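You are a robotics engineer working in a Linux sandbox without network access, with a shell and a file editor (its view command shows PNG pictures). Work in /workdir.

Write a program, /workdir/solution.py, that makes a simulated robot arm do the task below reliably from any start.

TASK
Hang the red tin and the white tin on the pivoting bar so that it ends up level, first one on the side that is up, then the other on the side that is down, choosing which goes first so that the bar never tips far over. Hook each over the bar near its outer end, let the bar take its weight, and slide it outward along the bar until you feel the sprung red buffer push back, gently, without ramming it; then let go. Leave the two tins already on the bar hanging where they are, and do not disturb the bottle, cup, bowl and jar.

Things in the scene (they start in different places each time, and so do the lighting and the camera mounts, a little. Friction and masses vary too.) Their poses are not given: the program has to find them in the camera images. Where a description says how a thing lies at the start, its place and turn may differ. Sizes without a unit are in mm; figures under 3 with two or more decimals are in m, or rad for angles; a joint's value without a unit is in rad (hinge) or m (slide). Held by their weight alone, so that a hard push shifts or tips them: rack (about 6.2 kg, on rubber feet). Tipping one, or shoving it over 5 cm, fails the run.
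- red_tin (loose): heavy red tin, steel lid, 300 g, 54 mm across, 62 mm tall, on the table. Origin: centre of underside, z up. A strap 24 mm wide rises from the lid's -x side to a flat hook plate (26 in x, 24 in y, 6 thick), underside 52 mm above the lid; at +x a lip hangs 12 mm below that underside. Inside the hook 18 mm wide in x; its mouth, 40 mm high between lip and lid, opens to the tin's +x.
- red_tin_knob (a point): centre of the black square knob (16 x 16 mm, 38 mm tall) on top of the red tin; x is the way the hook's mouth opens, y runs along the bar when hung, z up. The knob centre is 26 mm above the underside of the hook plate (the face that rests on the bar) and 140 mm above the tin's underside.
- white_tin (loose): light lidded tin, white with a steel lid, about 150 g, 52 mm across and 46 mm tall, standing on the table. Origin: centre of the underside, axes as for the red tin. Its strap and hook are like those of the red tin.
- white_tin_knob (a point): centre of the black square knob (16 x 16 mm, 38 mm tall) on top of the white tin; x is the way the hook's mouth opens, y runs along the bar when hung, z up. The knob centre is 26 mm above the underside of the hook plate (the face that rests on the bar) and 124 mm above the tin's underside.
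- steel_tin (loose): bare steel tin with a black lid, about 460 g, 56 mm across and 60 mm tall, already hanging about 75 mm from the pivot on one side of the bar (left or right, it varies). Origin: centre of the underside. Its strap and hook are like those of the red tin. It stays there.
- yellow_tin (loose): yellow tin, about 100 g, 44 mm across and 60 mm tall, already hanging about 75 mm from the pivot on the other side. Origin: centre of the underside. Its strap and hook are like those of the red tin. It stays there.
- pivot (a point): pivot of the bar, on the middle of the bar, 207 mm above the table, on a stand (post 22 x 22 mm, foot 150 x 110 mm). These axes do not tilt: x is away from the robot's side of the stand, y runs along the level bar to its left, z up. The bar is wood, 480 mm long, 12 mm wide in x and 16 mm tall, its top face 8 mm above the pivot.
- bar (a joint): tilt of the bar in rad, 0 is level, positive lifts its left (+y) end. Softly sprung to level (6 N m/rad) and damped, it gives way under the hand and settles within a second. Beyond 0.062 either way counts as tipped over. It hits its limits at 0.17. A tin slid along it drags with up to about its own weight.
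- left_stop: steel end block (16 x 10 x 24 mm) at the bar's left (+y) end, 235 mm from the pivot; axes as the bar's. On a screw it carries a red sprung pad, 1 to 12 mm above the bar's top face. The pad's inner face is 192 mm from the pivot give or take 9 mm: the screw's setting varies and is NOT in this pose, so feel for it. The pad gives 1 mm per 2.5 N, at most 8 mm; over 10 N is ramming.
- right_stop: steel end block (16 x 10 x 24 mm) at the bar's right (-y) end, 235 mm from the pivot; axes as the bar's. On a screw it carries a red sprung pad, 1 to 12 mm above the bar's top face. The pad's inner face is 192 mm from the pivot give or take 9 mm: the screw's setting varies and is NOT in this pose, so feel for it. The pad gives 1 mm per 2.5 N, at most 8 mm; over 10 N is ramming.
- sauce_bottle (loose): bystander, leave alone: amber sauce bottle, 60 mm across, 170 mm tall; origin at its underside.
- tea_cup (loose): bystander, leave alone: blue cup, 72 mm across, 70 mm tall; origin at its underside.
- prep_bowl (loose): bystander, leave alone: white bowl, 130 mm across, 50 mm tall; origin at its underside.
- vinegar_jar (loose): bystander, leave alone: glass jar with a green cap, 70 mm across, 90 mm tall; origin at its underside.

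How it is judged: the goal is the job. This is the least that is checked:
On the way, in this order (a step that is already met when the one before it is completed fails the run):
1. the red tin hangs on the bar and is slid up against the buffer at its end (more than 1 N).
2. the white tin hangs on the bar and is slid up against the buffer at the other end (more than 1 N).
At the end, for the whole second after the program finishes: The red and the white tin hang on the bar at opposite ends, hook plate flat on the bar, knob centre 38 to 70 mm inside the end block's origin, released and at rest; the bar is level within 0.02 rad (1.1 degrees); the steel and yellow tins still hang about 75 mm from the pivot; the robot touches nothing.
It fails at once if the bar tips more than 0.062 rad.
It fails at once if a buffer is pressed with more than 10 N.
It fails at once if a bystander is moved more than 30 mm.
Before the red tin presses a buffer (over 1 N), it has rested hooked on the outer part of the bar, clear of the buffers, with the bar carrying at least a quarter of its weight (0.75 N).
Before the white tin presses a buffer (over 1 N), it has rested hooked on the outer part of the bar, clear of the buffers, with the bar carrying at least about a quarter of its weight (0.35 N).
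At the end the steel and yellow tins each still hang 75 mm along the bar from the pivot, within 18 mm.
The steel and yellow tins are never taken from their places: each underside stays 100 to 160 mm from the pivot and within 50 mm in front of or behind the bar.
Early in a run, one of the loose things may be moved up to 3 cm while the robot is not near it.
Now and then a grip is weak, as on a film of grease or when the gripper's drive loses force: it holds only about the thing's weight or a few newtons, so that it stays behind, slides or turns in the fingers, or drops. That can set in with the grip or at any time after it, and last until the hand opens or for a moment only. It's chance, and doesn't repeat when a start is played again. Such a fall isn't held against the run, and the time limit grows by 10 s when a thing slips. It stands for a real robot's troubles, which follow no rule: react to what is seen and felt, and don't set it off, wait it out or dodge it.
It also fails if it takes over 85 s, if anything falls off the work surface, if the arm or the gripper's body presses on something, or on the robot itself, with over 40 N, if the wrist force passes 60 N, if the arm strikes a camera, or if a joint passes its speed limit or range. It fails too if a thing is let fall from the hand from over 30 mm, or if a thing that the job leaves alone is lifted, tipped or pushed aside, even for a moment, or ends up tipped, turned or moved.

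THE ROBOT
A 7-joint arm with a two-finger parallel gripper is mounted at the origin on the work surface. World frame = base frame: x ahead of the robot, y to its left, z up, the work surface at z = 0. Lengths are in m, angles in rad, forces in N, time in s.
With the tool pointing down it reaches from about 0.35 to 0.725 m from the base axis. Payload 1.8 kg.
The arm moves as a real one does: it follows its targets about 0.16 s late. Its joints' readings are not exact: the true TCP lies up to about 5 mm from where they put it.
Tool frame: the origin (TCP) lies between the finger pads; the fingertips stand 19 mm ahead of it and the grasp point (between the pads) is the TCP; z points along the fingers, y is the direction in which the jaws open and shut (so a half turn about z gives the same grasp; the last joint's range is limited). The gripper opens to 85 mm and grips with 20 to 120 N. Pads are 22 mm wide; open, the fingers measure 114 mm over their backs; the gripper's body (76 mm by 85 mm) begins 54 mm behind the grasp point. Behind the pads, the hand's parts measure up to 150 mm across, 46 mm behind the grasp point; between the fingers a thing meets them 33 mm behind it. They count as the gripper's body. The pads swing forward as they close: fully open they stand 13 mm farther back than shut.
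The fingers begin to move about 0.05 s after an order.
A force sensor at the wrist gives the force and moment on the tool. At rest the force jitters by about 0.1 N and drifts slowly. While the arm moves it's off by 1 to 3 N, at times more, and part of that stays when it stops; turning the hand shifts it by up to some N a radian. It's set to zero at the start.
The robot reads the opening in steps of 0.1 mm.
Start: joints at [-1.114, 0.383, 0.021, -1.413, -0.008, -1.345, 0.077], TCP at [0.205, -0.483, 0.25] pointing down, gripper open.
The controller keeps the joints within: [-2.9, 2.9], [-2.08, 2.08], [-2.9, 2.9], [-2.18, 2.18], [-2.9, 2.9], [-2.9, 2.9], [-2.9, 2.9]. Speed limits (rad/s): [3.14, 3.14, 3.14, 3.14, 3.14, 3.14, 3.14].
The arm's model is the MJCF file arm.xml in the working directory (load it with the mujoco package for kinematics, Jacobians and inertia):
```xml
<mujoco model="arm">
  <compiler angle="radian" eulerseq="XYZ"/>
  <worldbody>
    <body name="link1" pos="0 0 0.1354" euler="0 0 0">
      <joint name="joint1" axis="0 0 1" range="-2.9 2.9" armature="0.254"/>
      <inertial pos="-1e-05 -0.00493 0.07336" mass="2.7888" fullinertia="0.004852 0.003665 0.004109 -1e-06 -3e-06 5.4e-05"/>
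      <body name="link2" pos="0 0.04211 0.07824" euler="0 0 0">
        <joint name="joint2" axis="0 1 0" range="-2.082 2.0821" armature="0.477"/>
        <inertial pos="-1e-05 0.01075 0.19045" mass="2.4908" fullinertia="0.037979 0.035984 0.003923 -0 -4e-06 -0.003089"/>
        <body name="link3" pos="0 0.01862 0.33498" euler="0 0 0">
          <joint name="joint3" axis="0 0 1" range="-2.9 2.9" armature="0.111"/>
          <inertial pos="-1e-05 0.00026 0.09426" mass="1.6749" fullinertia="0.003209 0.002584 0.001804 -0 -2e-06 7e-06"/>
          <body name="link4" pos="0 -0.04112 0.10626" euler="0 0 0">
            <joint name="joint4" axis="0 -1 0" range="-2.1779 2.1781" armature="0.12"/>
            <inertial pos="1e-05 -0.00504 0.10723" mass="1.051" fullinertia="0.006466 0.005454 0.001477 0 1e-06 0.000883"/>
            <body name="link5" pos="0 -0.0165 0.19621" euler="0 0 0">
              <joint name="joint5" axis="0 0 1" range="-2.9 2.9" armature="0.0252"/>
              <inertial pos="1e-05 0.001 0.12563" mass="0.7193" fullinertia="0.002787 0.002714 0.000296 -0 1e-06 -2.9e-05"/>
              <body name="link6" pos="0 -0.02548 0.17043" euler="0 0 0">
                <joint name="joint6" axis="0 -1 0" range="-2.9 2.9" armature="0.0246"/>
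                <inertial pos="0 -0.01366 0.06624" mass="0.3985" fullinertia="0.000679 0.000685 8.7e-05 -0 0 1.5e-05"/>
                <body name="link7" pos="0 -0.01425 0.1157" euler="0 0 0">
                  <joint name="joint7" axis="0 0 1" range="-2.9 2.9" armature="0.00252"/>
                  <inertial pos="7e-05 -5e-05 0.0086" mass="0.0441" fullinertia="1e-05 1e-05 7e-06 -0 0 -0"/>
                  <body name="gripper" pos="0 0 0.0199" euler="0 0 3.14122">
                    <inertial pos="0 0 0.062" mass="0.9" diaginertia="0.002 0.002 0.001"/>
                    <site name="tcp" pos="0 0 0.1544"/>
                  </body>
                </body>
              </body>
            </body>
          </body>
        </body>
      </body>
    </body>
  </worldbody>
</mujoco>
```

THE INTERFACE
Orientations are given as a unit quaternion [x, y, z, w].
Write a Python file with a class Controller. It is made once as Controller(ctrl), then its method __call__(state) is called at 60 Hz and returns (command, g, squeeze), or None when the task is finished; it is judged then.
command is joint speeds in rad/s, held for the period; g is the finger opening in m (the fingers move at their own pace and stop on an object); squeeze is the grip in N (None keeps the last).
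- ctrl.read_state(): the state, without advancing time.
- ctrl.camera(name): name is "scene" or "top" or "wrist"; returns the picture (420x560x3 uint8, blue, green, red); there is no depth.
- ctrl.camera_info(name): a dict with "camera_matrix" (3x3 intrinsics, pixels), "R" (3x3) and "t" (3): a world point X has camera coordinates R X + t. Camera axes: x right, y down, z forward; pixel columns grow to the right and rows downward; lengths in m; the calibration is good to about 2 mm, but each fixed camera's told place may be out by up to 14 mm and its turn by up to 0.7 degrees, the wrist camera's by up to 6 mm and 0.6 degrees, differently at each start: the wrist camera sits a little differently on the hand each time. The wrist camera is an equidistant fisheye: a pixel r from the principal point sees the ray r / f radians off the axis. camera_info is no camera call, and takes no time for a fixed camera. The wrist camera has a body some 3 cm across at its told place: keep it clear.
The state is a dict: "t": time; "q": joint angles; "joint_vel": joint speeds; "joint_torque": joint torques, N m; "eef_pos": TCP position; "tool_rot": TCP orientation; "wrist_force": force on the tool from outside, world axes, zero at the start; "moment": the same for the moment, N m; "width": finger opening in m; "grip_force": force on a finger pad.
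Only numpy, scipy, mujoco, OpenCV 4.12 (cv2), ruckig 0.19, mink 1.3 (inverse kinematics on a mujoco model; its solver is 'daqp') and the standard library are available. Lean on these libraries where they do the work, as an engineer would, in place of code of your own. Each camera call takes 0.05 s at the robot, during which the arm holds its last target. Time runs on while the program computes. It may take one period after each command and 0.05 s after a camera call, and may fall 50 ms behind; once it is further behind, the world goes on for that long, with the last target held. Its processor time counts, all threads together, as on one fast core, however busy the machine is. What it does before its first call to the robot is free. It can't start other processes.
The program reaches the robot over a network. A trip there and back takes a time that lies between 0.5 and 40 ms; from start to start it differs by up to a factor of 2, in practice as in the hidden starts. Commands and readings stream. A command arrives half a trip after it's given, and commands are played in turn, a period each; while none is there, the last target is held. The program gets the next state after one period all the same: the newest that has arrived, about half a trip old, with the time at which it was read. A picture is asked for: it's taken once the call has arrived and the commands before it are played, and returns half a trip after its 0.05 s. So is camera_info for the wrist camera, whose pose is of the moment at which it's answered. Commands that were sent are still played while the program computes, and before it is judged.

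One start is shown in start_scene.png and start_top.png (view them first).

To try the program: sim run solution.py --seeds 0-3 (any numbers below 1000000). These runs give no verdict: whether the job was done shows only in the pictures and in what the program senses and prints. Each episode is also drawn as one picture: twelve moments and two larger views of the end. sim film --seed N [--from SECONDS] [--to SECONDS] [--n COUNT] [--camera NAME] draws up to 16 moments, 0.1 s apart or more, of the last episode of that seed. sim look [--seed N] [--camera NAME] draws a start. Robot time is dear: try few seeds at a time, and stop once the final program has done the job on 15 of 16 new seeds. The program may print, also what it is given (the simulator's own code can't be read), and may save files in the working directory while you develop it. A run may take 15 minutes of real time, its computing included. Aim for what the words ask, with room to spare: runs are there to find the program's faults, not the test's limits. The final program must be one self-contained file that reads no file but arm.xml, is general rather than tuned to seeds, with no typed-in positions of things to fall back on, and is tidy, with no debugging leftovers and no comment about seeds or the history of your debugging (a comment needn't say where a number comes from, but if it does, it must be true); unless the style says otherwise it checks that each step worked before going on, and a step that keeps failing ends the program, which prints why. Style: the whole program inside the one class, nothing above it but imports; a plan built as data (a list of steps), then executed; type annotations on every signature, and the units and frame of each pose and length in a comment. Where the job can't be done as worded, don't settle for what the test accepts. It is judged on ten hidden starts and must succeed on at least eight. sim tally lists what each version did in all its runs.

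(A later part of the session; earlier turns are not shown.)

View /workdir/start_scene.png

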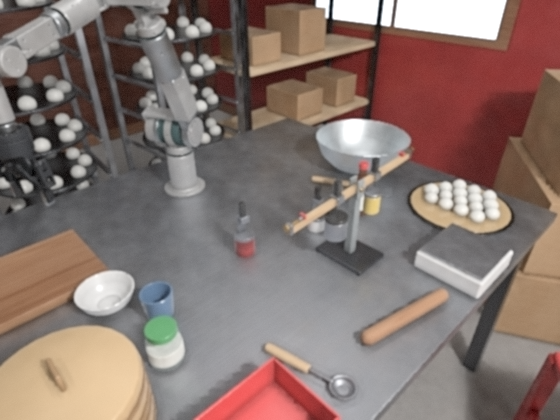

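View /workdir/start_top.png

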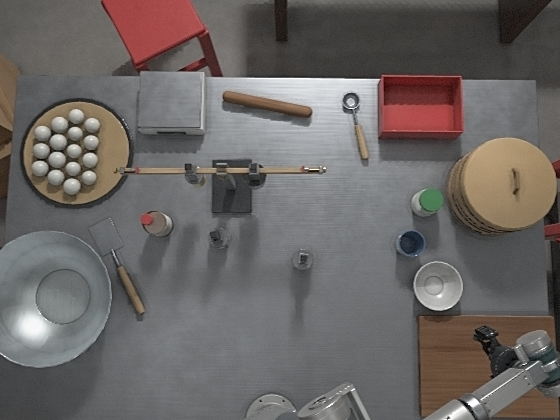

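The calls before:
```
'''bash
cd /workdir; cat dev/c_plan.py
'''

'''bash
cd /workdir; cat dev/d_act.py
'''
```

```text
    # ------------------------------------------------------------------ planning

    def forward(self, joints: np.ndarray) -> np.ndarray:
        """Tool pose at some joint angles."""
        self.arm.update(joints)
        return self.arm.get_transform_frame_to_world("tcp", "site").as_matrix()

    def in_reach(self, pose: np.ndarray) -> bool:
        """Whether a tool pose leaves the wrist, with some room to spare, neither too near the shoulder nor too far."""
        wrist = pose[:3, 3] - self.WRIST_TO_TCP * pose[:3, 2]
        return self.REACH[0] < np.linalg.norm(wrist - self.SHOULDER) < self.REACH[1]

    def inverse(self, poses: Sequence[np.ndarray], start: np.ndarray) -> Optional[np.ndarray]:
        """Joint angles for a run of tool poses, each found from the one before; None if one is out of reach."""
        self.arm.update(start)
        path = []
        for pose in poses:
            self.tcp_task.set_target(mink.SE3.from_matrix(pose))
            for _ in range(30):
                step = mink.solve_ik(self.arm, [self.tcp_task, self.posture_task], 1.0, "daqp", 1e-4, limits=self.limits)
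                self.arm.integrate_inplace(step / max(1.0, abs(step).max() / 0.4), 1.0)
                if np.linalg.norm(self.tcp_task.compute_error(self.arm)) < 2e-4:
                    break
            else:
                return None
            path.append(self.arm.q)
        return np.array(path)

    @staticmethod
    def between(poses: Sequence[np.ndarray], spacing: float) -> list[np.ndarray]:
        """Poses along straight lines through the given ones, the first left out; 1 rad counts as 0.2 m."""
        result = []
        for a, b in zip(poses, poses[1:]):
            turn = Rotation.from_matrix(b[:3, :3] @ a[:3, :3].T).as_rotvec()
            count = int(max(np.linalg.norm(b[:3, 3] - a[:3, 3]), 0.2 * np.linalg.norm(turn)) / spacing) + 1
            shares = np.arange(1, count + 1)[:, None] / count
            leg = np.tile(np.eye(4), (count, 1, 1))
            leg[:, :3, :3] = Rotation.from_rotvec(shares * turn).as_matrix() @ a[:3, :3]
            leg[:, :3, 3] = a[:3, 3] + shares * (b[:3, 3] - a[:3, 3])
            result.extend(leg)
        return result

    def clearance(self, name: str, hand: np.ndarray, tin: Optional[np.ndarray] = None,
                  others: Optional[Sequence[str]] = None) -> float:
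        """Gap, up to MARGIN, from the hand, and the named tin if a pose is given, to the others (by default all)."""
        self.place("hand", hand)
        movers = self.geoms["hand"]
        if tin is not None:
            self.place(name, tin)
            movers = np.r_[movers, self.geoms[name]]
        fixed = np.concatenate([self.geoms[other] for other in others or set(self.where) - {name}])
        centres, bounds = self.layout.geom_xpos, self.scene.geom_rbound
        gaps = np.linalg.norm(centres[movers, None] - centres[fixed], axis=2) - bounds[movers, None] - bounds[fixed]
        return min((mujoco.mj_geomDistance(self.scene, self.layout, movers[i], fixed[j], self.MARGIN, None)
                    for i, j in zip(*np.nonzero(gaps < self.MARGIN))), default=self.MARGIN)

    def passable(self, name: str, poses: Sequence[np.ndarray], joints: np.ndarray,
                 grip: Optional[np.ndarray] = None) -> bool:
        """Whether the tool can pass through the poses from the given joint angles, with a tin in a grip or empty.

        The gap asked for starts at what there is at the first pose and widens with distance from it.
        """
        if not all(map(self.in_reach, poses)):
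            return False
        samples = self.between(poses, 0.012)
        gaps = (self.clearance(name, pose, None if grip is None else pose @ grip) for pose in [poses[0], *samples])
        first = next(gaps)
        for pose, gap in zip(samples, gaps):
            wanted = 0.7 * first + 0.08 * np.linalg.norm(pose[:3, 3] - poses[0][:3, 3])
            if gap < np.clip(wanted, self.LEAST_MARGIN, 0.9 * self.MARGIN):
                return False
        if not all(map(self.in_reach, samples)):
            return False
        path = self.inverse(samples[::-2][::-1], joints)
        return path is not None and abs(np.diff(path, axis=0, prepend=[joints])).max() < 0.5

    def grasps(self, name: str, turns: Sequence[float]) -> Iterator[tuple[np.ndarray, np.ndarray]]:
        """Reachable grasps of a knob, roomiest first: the tool pose in the hook frame, and joint angles.

        The tool is turned about hook z by one of the given angles and leans about the jaws' axis.
        """
        self.set_fingers(self.AJAR)
        ranked = []
        for turn, lean in itertools.product(turns, np.linspace(-0.9, 0.9, 19)):
            grasp = self.pose((0, 0, self.GRASP_HEIGHT), turn, -lean, np.pi) @ self.pose((0, 0, -0.005 * abs(lean)))
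            if len(turns) > 1:  # not for hanging, so the fingers may sit lower, farther from a bar overhead
                grasp = grasp @ self.pose((-0.007 * lean, 0, 0))
            hand = self.where[name] @ grasp
            gap = self.clearance(name, hand) if self.in_reach(hand) else 0.0
            if gap >= self.LEAST_MARGIN:
                ranked.append((0.006 * abs(lean - 0.18) + 0.001 * abs(turn) + 0.004 * abs(np.sin(2 * turn)) - gap, len(ranked), grasp))
        for _, _, grasp in sorted(ranked):
            joints = self.inverse([self.where[name] @ grasp], self.ready)
            if joints is not None:
                yield grasp, joints[0]

    def sidesteps(self, hand: np.ndarray, headings: Sequence[float]) -> Iterator[np.ndarray]:
        """Tool poses next to a grasp: in place, else shifted along a world heading, and more upright if need be."""
        yield hand
        lean = np.arctan2(hand[2, 0], -hand[2, 2])
        for share, heading, distance in itertools.product((0, 0.5, 1), headings, (0.025, 0.05, 0.08, 0.11)):
            offset = distance * np.array([np.cos(heading), np.sin(heading), 0])
            yield self.shifted(hand, offset) @ self.pose(pitch=-share * lean)

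    def in_front(self, pose: np.ndarray) -> np.ndarray:
        """The pose, drawn back to the robot's side of the bar far enough for a tin to pass those that hang."""
        bar = self.where["bar"]
        return self.shifted(pose, min((bar[:3, 3] - pose[:3, 3]) @ bar[:3, 0] - 0.08, 0) * bar[:3, 0])

    def plan_entry(self, name: str, grasp: np.ndarray, joints: np.ndarray) -> Optional[list[np.ndarray]]:
        """Tool poses by which the empty hand gets from overhead to a grasp, and back."""
        self.set_fingers(self.AJAR)
        hand = self.where[name] @ grasp
        between_jaws = self.heading(hand) + (np.pi if hand[2, 0] > 0 else 0)  # to the side that the hand leans from
        for index, beside in enumerate(self.sidesteps(hand, [between_jaws])):
            stop = self.shifted(beside, (0, 0, 0.02 if index else 0.04))
            overhead = self.shifted(stop, (0, 0, max(0.0, self.OVERHEAD - stop[2, 3])))
            if self.passable(name, [hand, stop, overhead], joints):
                return [overhead, stop]
        return None

    def onward(self, name: str, goal: np.ndarray) -> list[np.ndarray]:
        """A goal and the farthest tin poses that follow it, in setting the tin down or in hanging it."""
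        if goal[2, 3] < self.PIVOT_HEIGHT:
            return [goal, self.shifted(goal, (0, 0, -self.LIFT - 0.005))]
        return [goal, self.over_bar(self.along_bar(goal), 0.005, self.MOUTH_HEIGHT),
                self.over_bar(self.contact_place(name), 0, -0.015), self.over_bar(self.contact_place(name), 0, 0.06)]

    def plan_carry(self, name: str, grasp: np.ndarray, joints: np.ndarray,
                   goals: Sequence[np.ndarray]) -> Optional[list[np.ndarray]]:
        """Tin poses from where it stands to one of the goals: up, aside if need be, and across as low as can be."""
        self.set_fingers(0.016)
        bar, grip, hand = self.where["bar"], np.linalg.inv(grasp), self.where[name] @ grasp
        goals = [goal for goal in goals if all(self.in_reach(pose @ grasp) for pose in self.onward(name, goal))
                 and self.clearance(name, goal @ grasp, goal) > 0.9 * self.MARGIN
                 and self.inverse([goal @ grasp], self.ready) is not None][:2]
        lifted = self.shifted(hand, (0, 0, self.LIFT))
        beyond = (hand[:3, 3] - 0.05 * hand[:3, 2] - bar[:3, 3]) @ bar[:3, 0] > 0
        away = self.heading(bar) + (0 if beyond else np.pi) + np.array([0, 0.8, -0.8, 1.4, -1.4])
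        exits = (beside for beside in self.sidesteps(lifted, away) if self.passable(
            name, [hand, lifted, beside, self.shifted(beside, (0, 0, 0.06))], joints, grip))
        for beside in itertools.islice(exits, 8 if goals else 0):
            for goal, (height, swing, detour) in itertools.product(goals, self.CROSSINGS):
                top = self.shifted(beside, (0, 0, height + self.GRASP_HEIGHT - beside[2, 3])) @ self.pose(pitch=swing)
                over = self.shifted(goal, (0, 0, max(height - goal[2, 3], 0))) @ grasp
                route = [lifted, beside, top, over, goal @ grasp]
                if detour:
                    route[3:3] = self.in_front(top), self.in_front(over)
                if self.passable(name, [hand, *route], joints, grip):
                    return [pose @ grip for pose in route]
        return None

    def plan_transfer(self, name: str, goals: Sequence[np.ndarray], turns: Sequence[float]) -> Optional[Transfer]:
        """The roomiest grasp that brings a standing tin to one of the goals, or that takes a hooked one."""
        try:
            for grasp, joints in itertools.islice(self.grasps(name, turns), 4 + 2 * len(turns)):
                entry = self.plan_entry(name, grasp, joints)
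                if entry and name in self.hooked:
                    return self.Transfer(grasp, entry, [])
                carry = entry and self.plan_carry(name, grasp, joints, goals)
                if carry:
                    return self.Transfer(grasp, entry, carry)
            return None
        finally:
            self.restore_scene()

    def along_bar(self, pose: np.ndarray) -> float:
        """Bar y of a pose."""
        return float((pose[:3, 3] - self.where["bar"][:3, 3]) @ self.where["bar"][:3, 1])

    def contact_place(self, name: str) -> float:
        """Bar y at which a tin's hook is expected to meet its buffer."""
        return self.along_bar(self.where[f"buffer{self.side[name]}"]) - self.side[name] * self.PLATE_HALF

    def loaded_bar(self, place: float, load: float) -> np.ndarray:
        """The bar's pose under an added downward load at a bar y."""
        return self.where["bar"] @ self.pose(roll=-load * place / self.BAR_STIFFNESS)

    def over_bar(self, place: float, ahead: float, above: float) -> np.ndarray:
        """Pose of an upright tin with its hook some way ahead of and above the bar's top at a bar y."""
        bar = self.where["bar"]
        return self.pose((bar @ (ahead, place, self.BAR_TOP + above, 1))[:3], self.heading(bar))

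    def hooking_goals(self, name: str) -> list[np.ndarray]:
        """Tin poses on the robot's side of the bar from which the mouth can be moved over it."""
        places = (self.contact_place(name) - self.side[name] * 0.018, self.side[name] * 0.145)
        return [self.over_bar(place, -gap, self.MOUTH_HEIGHT) for gap in (0.05, 0.035) for place in places]

    def table_goals(self, name: str) -> list[np.ndarray]:
        """Tin poses just over open table, well clear of the rack and of all else, nearest first."""
        bar, height = self.where["bar"], self.standing_height(name) + self.LIFT
        spots = [np.array([x, y, height]) for x in (0.39, 0.44, 0.49) for y in np.linspace(-0.2, 0.2, 9)]
        spots = [spot for spot in spots if (bar[:3, 3] - spot) @ bar[:3, 0] > 0.115 and all(
            np.linalg.norm((pose[:3, 3] - spot)[:2]) > 0.12 for other, pose in self.where.items() if other != name)]
        spots.sort(key=lambda spot: np.linalg.norm(spot - self.where[name][:3, 3]))
        return [self.pose(spot, self.heading(bar) + turn) for turn in (0, 1.2, -1.2) for spot in spots[:3]]

    def in_the_way(self, name: str, first: str) -> bool:
        """Whether a standing tin would block the first tin's hanging, or be out of reach once that hangs."""
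        place = self.contact_place(first)
        hung = self.loaded_bar(place, self.TINS[first].weight) @ self.pose((0, place, self.BAR_TOP))
        start = self.hooking_goals(first)[0]
        sweep = self.between([start, start, self.over_bar(self.along_bar(start), 0, self.MOUTH_HEIGHT), hung], 0.01)
        blocked = min(self.clearance(first, self.PARKED, pose, [name]) for pose in sweep) < 0.9 * self.MARGIN
        self.place(first, hung)
        reachable = any(self.plan_entry(name, *grasp) for grasp in self.grasps(name, (0,)))
        self.restore_scene()
        return blocked or not reachable
```

```text
    # ------------------------------------------------------------------ moving and sensing

    def hand(self) -> np.ndarray:
        """The tool's measured pose."""
        pose = self.pose(self.state["eef_pos"])
        pose[:3, :3] = Rotation.from_quat(self.state["tool_rot"]).as_matrix()
        return pose

    def force(self, periods: int) -> np.ndarray:
        """Wrist force in world axes, averaged over the last few periods."""
        return np.mean(self.forces[-periods:], axis=0)

    def timed(self, path: np.ndarray, lengths: np.ndarray, speed: float) -> np.ndarray:
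        """Joint angles, one row per period, along a joint path with given step lengths, from rest to rest."""
        travel = np.r_[0, np.cumsum(lengths)]
        limits, trajectory = InputParameter(1), Trajectory(1)
        limits.target_position, limits.max_velocity = [travel[-1]], [speed]
        limits.max_acceleration, limits.max_jerk = [1.0 if self.held else 1.5], [8.0 if self.held else 12.0]
        Ruckig(1).calculate(limits, trajectory)
        times = np.minimum(np.arange(1, trajectory.duration / self.DT + 1) * self.DT, trajectory.duration)
        return CubicSpline(travel, path)([trajectory.at_time(time)[0][0] for time in times])

    def move(self, poses: Sequence[np.ndarray], speed: float = 0.5, limit: float = 20.0,
             until: Optional[Callable[[], bool]] = None) -> Iterator[np.ndarray]:
        """Moves the tool in straight lines through the poses, barely rounding the corners.

        Stops early when `until` holds. A change of force above `limit`, or a lost tin, is a setback.
        """
        joints, last = self.target, self.forward(self.target)
        steps = np.zeros((0, 7))  # change of joint angles in each period
        corners = {}  # tool pose by the period in which it is passed
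        for pose in poses:
            if np.allclose(pose, last, atol=5e-5):
                continue
            samples = self.between([last, pose], 0.025)
            path = self.inverse(samples, joints)
            if path is None:
                raise self.Setback("a pose is out of the arm's reach")
            path = np.vstack([joints, path])
            lengths = np.maximum(np.linalg.norm(pose[:3, 3] - last[:3, 3]) / len(samples),
                                 0.35 * abs(np.diff(path, axis=0)).max(axis=1))
            leg = np.diff(self.timed(path, lengths, speed), axis=0, prepend=[joints])
            overlap = min(len(steps), len(leg), 28) // 2
            steps = np.pad(steps, ((0, len(leg) - overlap), (0, 0)))
            steps[-len(leg):] += leg
            joints, last, corners[len(steps) - 1] = path[-1], pose, pose
        before = self.force(6)
        for period, step in enumerate(steps):
            if self.held and period in corners:
                self.trail.append(corners[period] @ self.grip)
            if until and until():
                return
            if np.linalg.norm(self.force(3) - before) > limit:
                raise self.Setback("the hand met something")
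            yield from self.tick(self.target + step)

    def glide(self, goal: np.ndarray, speed: float, until: Callable[[], bool]) -> Iterator[np.ndarray]:
        """Creeps toward a tool pose until a condition holds, giving way across the bar if the hook rubs it."""
        across, given = self.where["bar"][:3, 0], 0.0
        for pose in self.between([self.forward(self.target), goal], speed * self.DT):
            change = self.force(5) - self.free
            if until():
                return
            if np.linalg.norm(change) > 9.0:
                raise self.Setback("the hook jammed on the bar")
            rub = change @ across
            given += 0.002 * self.DT * (rub - np.clip(rub, -0.8, 0.8))
            joints = self.inverse([self.shifted(pose, given * across)], self.target)
            if joints is None:
                raise self.Setback("a pose is out of the arm's reach")
            yield from self.tick(joints[0])

    def tick(self, joints: np.ndarray) -> Iterator[np.ndarray]:
        """Sends one joint target and checks that the fingers have not closed on nothing."""
        yield joints
        self.weakened |= bool(self.held) and self.state["grip_force"] < 0.6 * self.SQUEEZE
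        if self.held and self.state["width"] < 0.009:
            raise self.Setback("the tin slipped out of the fingers")

    def wait(self, seconds: float) -> Iterator[np.ndarray]:
        """Holds still."""
        for _ in range(round(seconds / self.DT)):
            yield from self.tick(self.target)

    def settle(self) -> Iterator[np.ndarray]:
        """Waits for the arm to catch up with its target and come to rest."""
        yield from self.wait(0.2)
        for _ in range(20):
            before = np.array(self.state["eef_pos"])
            yield from self.wait(0.05)
            if np.linalg.norm(self.state["eef_pos"] - before) < 2e-4:
                return

    def aim(self, pose: np.ndarray) -> np.ndarray:
        """The target that brings the resting tool to a nearby pose, allowing for the servo's standing error."""
        return self.shifted(pose, self.forward(self.target)[:3, 3] - self.state["eef_pos"])

    def look(self) -> View:
        """Takes a wrist picture; the arm must be at rest."""
        picture = self.ctrl.camera("wrist")
        self.state = self.ctrl.read_state()
        self.rec.append((picture, self.hand(), self.state["width"], self.state["t"], dict(self.where), self.held, self.grip))  #D
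        return self.make_view(picture, self.hand(), self.state["width"])

    def set_opening(self, opening: float) -> Iterator[np.ndarray]:
        """Opens or closes the fingers and waits until they stop."""
        self.opening = opening
        yield from self.wait(0.2)
        for _ in range(30):
            before = self.state["width"]
            yield from self.wait(0.05)
            if abs(self.state["width"] - before) < 2e-4:
                return

    def raised(self, pose: np.ndarray) -> np.ndarray:
        """A tool pose lifted to the overhead height, if it is lower."""
        return self.shifted(pose, (0, 0, max(self.OVERHEAD - pose[2, 3], 0)))

    def view_from(self, viewpoints: Sequence[tuple[Sequence[float], float]], views: list[View]) -> Iterator[np.ndarray]:
        """Adds to `views` a picture from each viewpoint (world TCP, forward lean)."""
        self.opening = self.OPEN
        for xyz, lean in viewpoints:
            yield from self.move([self.pose(xyz, 0, -lean, np.pi)], 0.6)
            yield from self.settle()
            views.append(self.look())

    def slipped(self, view: View) -> bool:
        """Whether the grip gave way, or the tin is seen to have slid or swung in it; if so, it is measured anew."""
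        expected = view.hand @ self.grip
        pinch = np.array([0, 0, self.GRASP_HEIGHT - 0.006])  # hook frame: the middle of what the pads cover
        _, unmoved = self.fit(self.held, [view], expected, (0.0002, 0.0002, 0, 0, 0.003, 0), 0.002, 1, pinch)
        guesses = [expected @ self.pose(pinch - (0, 0, drop), pitch=swing) @ self.pose(-pinch)
                   for drop in (0, 0.008, 0.016) for swing in (-0.12, 0, 0.12)]
        pose, _ = max((self.fit(self.held, [view], guess, (0.0004, 0.0003, 0.003, 0, 0.04, 0), 0.004, 1, pinch)
                       for guess in guesses), key=lambda result: result[1])
        pose, match = self.fit(self.held, [view], pose, (0.0003, 0.0003, 0.002, 0, 0.015, 0), 0.002, 2, pinch)
        self.log("grip", self.rel(expected, pose), unmoved, match, self.state["grip_force"], self.state["width"])  #D
        if max(match, unmoved) < self.GOOD_MATCH:
            raise self.Setback("the tin is askew in the fingers")
        if match < 1.3 * unmoved and not self.weakened:
            return False
        self.weakened = False
        self.grip = np.linalg.inv(view.hand) @ pose
        return True

    def refit_bar(self, view: View) -> None:
        """Shifts the bar across its length to where a close picture shows the part next to the hand."""
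        bar, near = self.where["bar"], (0, self.along_bar(view.hand), 0)
        seen, match = self.fit("bar", [view], bar, (0.002, 0, 0, 0, 0, 0.005), 0.002, 3, near)
        self.log("bar", self.rel(bar @ self.pose(near), seen @ self.pose(near)), match)  #D
        if match < self.BAR_MATCH:
            raise self.Setback("the bar is not where it was seen")
        self.move_bar(self.shifted(bar, ((seen - bar) @ (*near, 1))[:3]))

    def move_bar(self, bar: np.ndarray) -> None:
        """Notes a new pose of the bar, and moves what is on it along."""
        change = bar @ np.linalg.inv(self.where["bar"])
        for name in ("bar", "buffer-1", "buffer1", *self.hung):
            self.where[name] = change @ self.where[name]
        self.restore_scene()

    def find_on_bar(self, name: str, views: Sequence[View], place: float) -> bool:
        """Finds a tin that has been left hanging near a bar y."""
        bar = self.loaded_bar(place, self.TINS[name].weight)
        expected = bar @ self.pose((0, place, self.BAR_TOP))
        self.place("bar", bar)
        pose, match = self.fit(name, views, expected, (0.002, 0.003, 0.001, 0, 0.01, 0.03), 0.002)
        self.log("on bar", self.rel(expected, pose), match)  #D
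        found = match > self.LEAST_MATCH and abs((pose - expected)[:3, 3] @ bar[:3, 0]) < 0.007
        if found:
            self.where[name] = pose
        self.place(name, self.PARKED)
        self.restore_scene()
        return found

    def grasp(self, name: str) -> Iterator[np.ndarray]:
        """Closes in on a knob, correcting from two closer looks, and grips it."""
        transfer, planned, self.working_on = self.transfer, self.where[name], name
        self.log("plan", name, "lean", np.arctan2(transfer.grasp[2, 0], -transfer.grasp[2, 2]), "turn", self.heading(transfer.grasp), [p[:3, 3].round(3).tolist() for p in transfer.entry + transfer.carry[1:]])  #D
        self.opening = self.AJAR
        views, pose = [], planned
        for stop, spread in zip(transfer.entry, (0.002, 0.0012)):
            yield from self.move([self.shifted(stop, (pose - planned)[:3, 3])])
            yield from self.settle()
            views.append(self.look())
            pose, match = self.fit(name, views, pose, (spread, spread, 0, 0, 0, 0.06), 0.002)
            self.log("look", self.rel(self.where[name], pose), match, pose[2, 3])  #D
            if match < self.LEAST_MATCH:
                raise self.Setback("the tin is not where it was seen")
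            self.where[name] = pose
        self.place(name, self.PARKED)
        knob, match = self.fit("knob", views[-1:], pose, (0.001, 0.001, 0, 0, 0, 0.07), 0.001, 4)
        self.place("knob", self.PARKED)
        self.log("knob", self.rel(pose, knob), match)  #D
        sight = knob[:3, 3] - (views[-1].hand @ self.mount)[:3, 3]
        if match > self.LEAST_MATCH and -sight[2] > 0.87 * np.linalg.norm(sight):  # its top shows its turn best
            pose = knob
        self.set_fingers(self.AJAR)
        if planned[:3, 0] @ pose[:3, 0] < np.cos(0.35) or self.clearance(name, pose @ transfer.grasp) < 0.001:
            raise self.Setback("the tin stands too far off its planned pose")
        yield from self.move([self.aim(pose @ transfer.grasp)], 0.15, 10.0)
        yield from self.settle()
        seen = np.linalg.inv(self.hand()) @ pose
        self.log("at grasp", self.rel(pose @ transfer.grasp, self.hand()), self.force(6))  #D
        self.free = self.force(6)
        yield from self.set_opening(0.0)
        self.log("closed", self.state["width"], self.state["grip_force"], self.force(6))  #D
        if not 0.012 < self.state["width"] < 0.025:
            raise self.Setback("the fingers missed the knob")
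        seen[1, 3] = 0  # the jaws centre the knob
        view = self.look()
        pose, match = self.fit(name, [view], view.hand @ seen, (0.001, 0.0005, 0, 0, 0.003, 0.03), 0.0015)
        self.log("seated", self.rel(view.hand @ seen, pose), match)  #D
        self.held, self.grip, self.weakened = name, np.linalg.inv(view.hand) @ pose, False
        self.trail = [] if name in self.hooked else [pose]
        del self.where[name]

    def lift(self) -> Iterator[np.ndarray]:
        """Raises the held tin a little and checks that the grip is sound."""
        yield from self.move([self.shifted(self.forward(self.target), (0, 0, self.LIFT))], 0.1,
                             until=lambda: self.weakened)
        yield from self.settle()
        self.log("lifted", self.force(6) - self.free)  #D
        if self.slipped(self.look()):
            raise self.Setback("the grip is weak")

    def put_down(self) -> Iterator[np.ndarray]:
        """Lowers the held tin straight down until the table takes its weight, and lets go."""
        standing = self.standing(self.held, self.forward(self.target) @ self.grip)
        tool, touch = standing @ np.linalg.inv(self.grip), self.force(6)[2] + self.TINS[self.held].weight + 1.0
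        yield from self.move([self.shifted(tool, (0, 0, -0.004))], 0.025, until=lambda: self.force(3)[2] > touch)
        yield from self.wait(0.2)
        self.where[self.held], self.held = standing, None
        yield from self.set_opening(self.AJAR)

    def set_aside(self, name: str, neighbours: Sequence[str] = ()) -> Iterator[np.ndarray]:
        """Moves a standing tin to open table and finds it there; if it is hemmed in, the neighbours go first."""
        self.transfer = self.plan_transfer(name, self.table_goals(name), self.ANY_TURN)
        if self.transfer is None and neighbours:
            yield from self.set_aside(neighbours[0])
            yield from self.set_aside(name, neighbours[1:])
            return
        if self.transfer is None:
            raise self.Setback("there is no room to grasp the tin")
        self.log("aside", name, self.transfer.carry[-1][:3, 3])  #D
        yield from self.grasp(name)
        yield from self.lift()
        yield from self.carry(name)
        yield from self.put_down()
        yield from self.move([self.raised(self.forward(self.target))])
        if self.weakened:
            yield from self.find_again(name)
            return
        yield from self.settle()
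        self.restore_scene()
        self.where[name], match = self.fit(name, [self.look()], self.where[name], (0.003, 0.003, 0, 0, 0, 0.05), 0.002)
        self.log("stands", self.where[name][:3, 3], self.heading(self.where[name]), match)  #D
        if match < self.LEAST_MATCH:
            yield from self.find_again(name)

    def find_again(self, name: str) -> Iterator[np.ndarray]:
        """Finds a tin that may have moved or turned, on the bar or on the table, from a few views around it."""
        x, y = self.where[name][:2, 3]
        y = np.clip(y, -0.15, 0.2)
        viewpoints = [((0.36, y + 0.1, 0.34), 0.45), ((0.36, y - 0.1, 0.34), 0.45)]
        if x > self.where["bar"][0, 3] - 0.07:
            viewpoints.insert(0, ((0.56, y, 0.34), 0.2))
        views: list[Controller.View] = []
        yield from self.view_from(viewpoints, views)
        self.locate(name, views)

    def locate(self, name: str, views: Sequence[View]) -> None:
        """Finds a tin on the bar, if it was last over it, or else on the table."""
        if name in self.hooked and not self.find_on_bar(name, views, self.hooked[name]):
            del self.hooked[name]
        if name not in self.hooked and not self.find_tin(name, views):
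            raise self.Setback(f"the {name} tin was not found standing on the table")
        self.log("rel", (np.linalg.inv(self.where["stand"]) @ self.where[name])[:2, 3])  #D

    def other_loose_tins(self, name: str) -> list[str]:
        """The tins, besides this one, that are still to be hung."""
        return [other for other in self.TINS if other not in (name, *self.hung)]

    # ------------------------------------------------------------------ steps

    def survey(self, _: str) -> Iterator[np.ndarray]:
        """Looks over the table and finds the tins; the first time, also the rack and the bystanders."""
        if self.surveyed:
            return
        views: list[Controller.View] = []
        yield from self.view_from(self.SURVEY[:1], views)
        if not self.side:
            yield from self.wait(0.15)
            self.target = np.array(self.state["q"])  # the servo's first target need not equal the first reading
        yield from self.view_from(self.SURVEY[1:], views)
        if not self.side:
            self.calibrate(views)
            match = self.find_rack(views)
            self.log("mount", (self.mount - self.mount0)[:3, 3] * 1e3, "bar", self.where["bar"][:3, 3], self.heading(self.where["bar"]), self.where["bar"][2, 1], match, [round(self.along_bar(self.where[f"buffer{k}"]), 4) for k in (-1, 1)])  #D
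            if match < self.BAR_MATCH or abs(self.where["bar"][2, 1]) < 0.015:
                raise self.Setback("the bar, or its high side, was not found")
            up = int(np.sign(self.where["bar"][2, 1]))
            self.side = {"red": up, "white": -up}
        self.find_bystanders(views)
        for name in self.TINS:
            if name not in self.hung:
                self.locate(name, views)
        self.surveyed = True

    def make_room(self, name: str) -> Iterator[np.ndarray]:
        """Sets the other loose tin aside if it stands where this one is to hang."""
        for other in self.other_loose_tins(name):
            if name not in self.hooked and self.in_the_way(other, name):
                yield from self.set_aside(other, [name])

    def take(self, name: str) -> Iterator[np.ndarray]:
        """Takes a tin in a grasp that can hang it, first setting it aside if there is none where it stands."""
        if name in self.hooked:
            self.transfer = self.plan_transfer(name, [], (0,))
        else:
            self.transfer = self.plan_transfer(name, self.hooking_goals(name), (0,))
            if self.transfer is None:
                yield from self.set_aside(name, self.other_loose_tins(name))
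                self.transfer = self.plan_transfer(name, self.hooking_goals(name), (0,))
        if self.transfer is None:
            raise self.Setback("no grasp of the tin reaches the bar")
        yield from self.grasp(name)
        if name not in self.hooked:
            yield from self.lift()

    def carry(self, _: str) -> Iterator[np.ndarray]:
        """Brings the held tin along the planned route."""
        yield from self.move([pose @ np.linalg.inv(self.grip) for pose in self.transfer.carry[1:]], 0.4)
        yield from self.settle()

    def hook(self, name: str) -> Iterator[np.ndarray]:
        """Passes the hook's mouth over the bar and lowers the tin until its lip is behind the bar."""
        if name in self.hooked:
            return
        place = self.along_bar(self.transfer.carry[-1])

        def tool(ahead: float, above: float) -> np.ndarray:
            return self.aim(self.over_bar(place, ahead, above) @ np.linalg.inv(self.grip))

        view = self.look()
        self.slipped(view)
        self.refit_bar(view)
        self.where[f"buffer{self.side[name]}"] = self.find_buffer([view], self.side[name])
        self.log("buffer", self.along_bar(self.where[f"buffer{self.side[name]}"]))  #D
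        self.hooked[name] = place
        yield from self.move([tool(-0.03, self.MOUTH_HEIGHT), tool(0, self.MOUTH_HEIGHT)], 0.08, 5.0)
        yield from self.settle()
        view = self.look()
        self.slipped(view)
        self.refit_bar(view)
        self.free = self.force(8)
        for ahead in (0, 0.003, 0.006):
            yield from self.move([tool(ahead, 0.017), tool(ahead, 0.005)], 0.04, 6.0)
            yield from self.settle()
            self.log("engaged", self.force(6) - self.free, self.rel(self.over_bar(place, 0, 0), self.hand() @ self.grip))  #D
            if self.force(8)[2] - self.free[2] < 1.2:
                yield from self.load_bar(name)
                return
            yield from self.move([tool(ahead, self.MOUTH_HEIGHT)], 0.04)
            yield from self.settle()
            self.slipped(self.look())
        raise self.Setback("the hook's lip keeps landing on the bar")

    def load_bar(self, name: str) -> Iterator[np.ndarray]:
        """Lowers the hooked tin until the bar, giving way, is felt to carry most of its weight."""
        place, tin = self.hooked[name], self.TINS[name]

        def support() -> float:
            return float(self.force(10)[2] - self.free[2])

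        resting = self.loaded_bar(place, tin.load) @ self.pose((0, place, self.BAR_TOP))
        goal = self.aim(resting @ np.linalg.inv(self.grip))
        for _ in range(3):
            sinking = goal[2, 3] < self.forward(self.target)[2, 3]
            yield from self.glide(goal, 0.015, lambda: sinking and support() > tin.load + 0.7)
            yield from self.settle()
            yield from self.wait(0.1)
            self.log("loaded", self.force(10) - self.free, tin.load)  #D
            if abs(support() - tin.load) < 0.6:
                break
            rise = np.clip(0.6 * (support() - tin.load) * place ** 2 / self.BAR_STIFFNESS, -0.004, 0.004)
            goal = self.shifted(self.forward(self.target), (0, 0, rise))
        if support() < 0.35 * tin.weight:
            raise self.Setback("the bar did not take the tin's weight")
        self.trail.clear()

    def slide(self, name: str) -> Iterator[np.ndarray]:
        """Slides the hooked tin outward until the buffer pushes back, then eases off."""
        side, weight = self.side[name], self.TINS[name].weight
        outward, expected = side * self.where["bar"][:3, 1], self.contact_place(name)

        def shifted_along(distance: float) -> np.ndarray:
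            """The tool's target moved outward along the bar, which sinks as the load moves out."""
            here, there = (self.loaded_bar(y, self.TINS[name].load) @ self.pose((0, y, self.BAR_TOP))
                           for y in (self.hooked[name], self.hooked[name] + side * distance))
            return there @ np.linalg.inv(here) @ self.forward(self.target)

        def push(periods: int) -> float:
            return float((self.free - self.force(periods)) @ outward)

        def to_go() -> float:
            self.hooked[name] = self.along_bar(self.hand() @ self.grip)
            return side * (expected - self.hooked[name])

        drag = 0.5 * weight
        if to_go() > 0.007:
            yield from self.glide(shifted_along(0.06), 0.011, lambda: to_go() < 0.0075 or push(5) > weight + 1.5)
            yield from self.glide(shifted_along(0.002), 0.005, lambda: push(5) > weight + 1.5)
            drag = float(np.clip(push(20), 0, weight))
        yield from self.glide(shifted_along(0.03), 0.005, lambda: to_go() < -0.012 or push(6) > drag + self.PRESS)
        yield from self.wait(0.2)
        self.log("pressed", push(6) - drag, "drag", drag, "past", -to_go(), self.force(6) - self.free)  #D
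        if push(6) < drag + 0.6 * self.PRESS or abs(to_go()) > 0.011:
            raise self.Setback("the buffer was not felt where it is")
        yield from self.glide(shifted_along(-0.01), 0.008, lambda: push(4) < drag + 1.0)
        yield from self.wait(0.15)
        self.log("eased", push(4), -to_go())  #D

    def release(self, name: str) -> Iterator[np.ndarray]:
        """Lets go, rises, and checks that the tin hangs at its buffer."""
        place = self.contact_place(name)
        self.held = None
        yield from self.set_opening(self.AJAR)
        yield from self.move([self.raised(self.forward(self.target))], 0.3)
        yield from self.settle()
        if not self.find_on_bar(name, [self.look()], place) or abs(self.along_bar(self.where[name]) - place) > 0.006:
            raise self.Setback("the tin does not hang at its buffer")
        self.move_bar(self.loaded_bar(place, self.TINS[name].weight))
        self.hung.append(name)
        del self.hooked[name]

    def check_level(self, _: str) -> Iterator[np.ndarray]:
        """Looks at the loaded bar from two sides and reports its tilt."""
        if self.state["t"] > self.TIME_LIMIT - 6:
            print("Both tins hang at their buffers; no time is left to measure the bar's tilt.")
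            return
        views: list[Controller.View] = []
        bar = self.where["bar"]
        yield from self.view_from([((*(bar @ (ahead, 0, 0, 1))[:2], 0.34), 0.3) for ahead in (0.02, -0.11)], views)
        tilt = self.fit("bar", views, bar, (0.002, 0.002, 0.002, 0.01, 0, 0.005))[0][2, 1]
        print(f"Both tins hang at their buffers; the bar is {'' if abs(tilt) < 0.02 else 'NOT '}level ({tilt:+.3f} rad).")

    def recover(self, _: str) -> Iterator[np.ndarray]:
        """After a setback: leaves a held tin on the bar if that carries it, else back on the table, and rises.

        Then it looks for the tin again, unless that was squarely held and hardly left the table.
        """
        name, holding, surveyed = self.working_on, self.held is not None, self.surveyed
        self.held, self.surveyed = None, False
        yield from self.settle()
        known = holding and 0 < len(self.trail) < 3 and abs(np.sin(2 * self.heading(self.transfer.grasp))) < 0.1
        if holding:
            self.where[name] = self.standing(name, self.hand() @ self.grip)
        if holding and self.trail and self.state["width"] > 0.009:
            self.held = name
            self.hooked.pop(name, None)
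            try:
                yield from self.move([pose @ np.linalg.inv(self.grip) for pose in self.trail[:0:-1]], 0.25)
                yield from self.put_down()
            except self.Setback:
                self.held, self.where[name] = None, self.standing(name, self.hand() @ self.grip)
        yield from self.set_opening(self.AJAR)
        hand = self.forward(self.target)
        if hand[2, 3] < self.OVERHEAD - 0.001:
            self.restore_scene()
            self.set_fingers(self.AJAR)
            clear = self.transfer is None or self.passable(name, [hand, self.raised(hand)], self.target)
            yield from self.move([self.raised(hand)] if clear or hand[2, 3] > self.PIVOT_HEIGHT else self.transfer.entry[::-1], 0.3)
        if surveyed and name in self.where and name not in self.hung:
            if not known:
                yield from self.find_again(name)
            self.surveyed = True

    def execute(self) -> Iterator[np.ndarray]:
        """Runs the plan. After a setback it recovers, looks again and takes up the steps still to be done."""
        steps, failures = list(self.PLAN), 0
        while steps:
            step, name = steps.pop(0)
            try:
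                yield from getattr(self, step)(name)
            except self.Setback as setback:
                failures += 1
                print(f"{self.state['t']:.1f} s, {step} {name}: {setback}.")
                if failures > self.TRIES:
                    print("Giving up: too many setbacks.")
                    return
                steps = [("recover", name)] + [(step, name) for step, name in self.PLAN if name not in self.hung]
```

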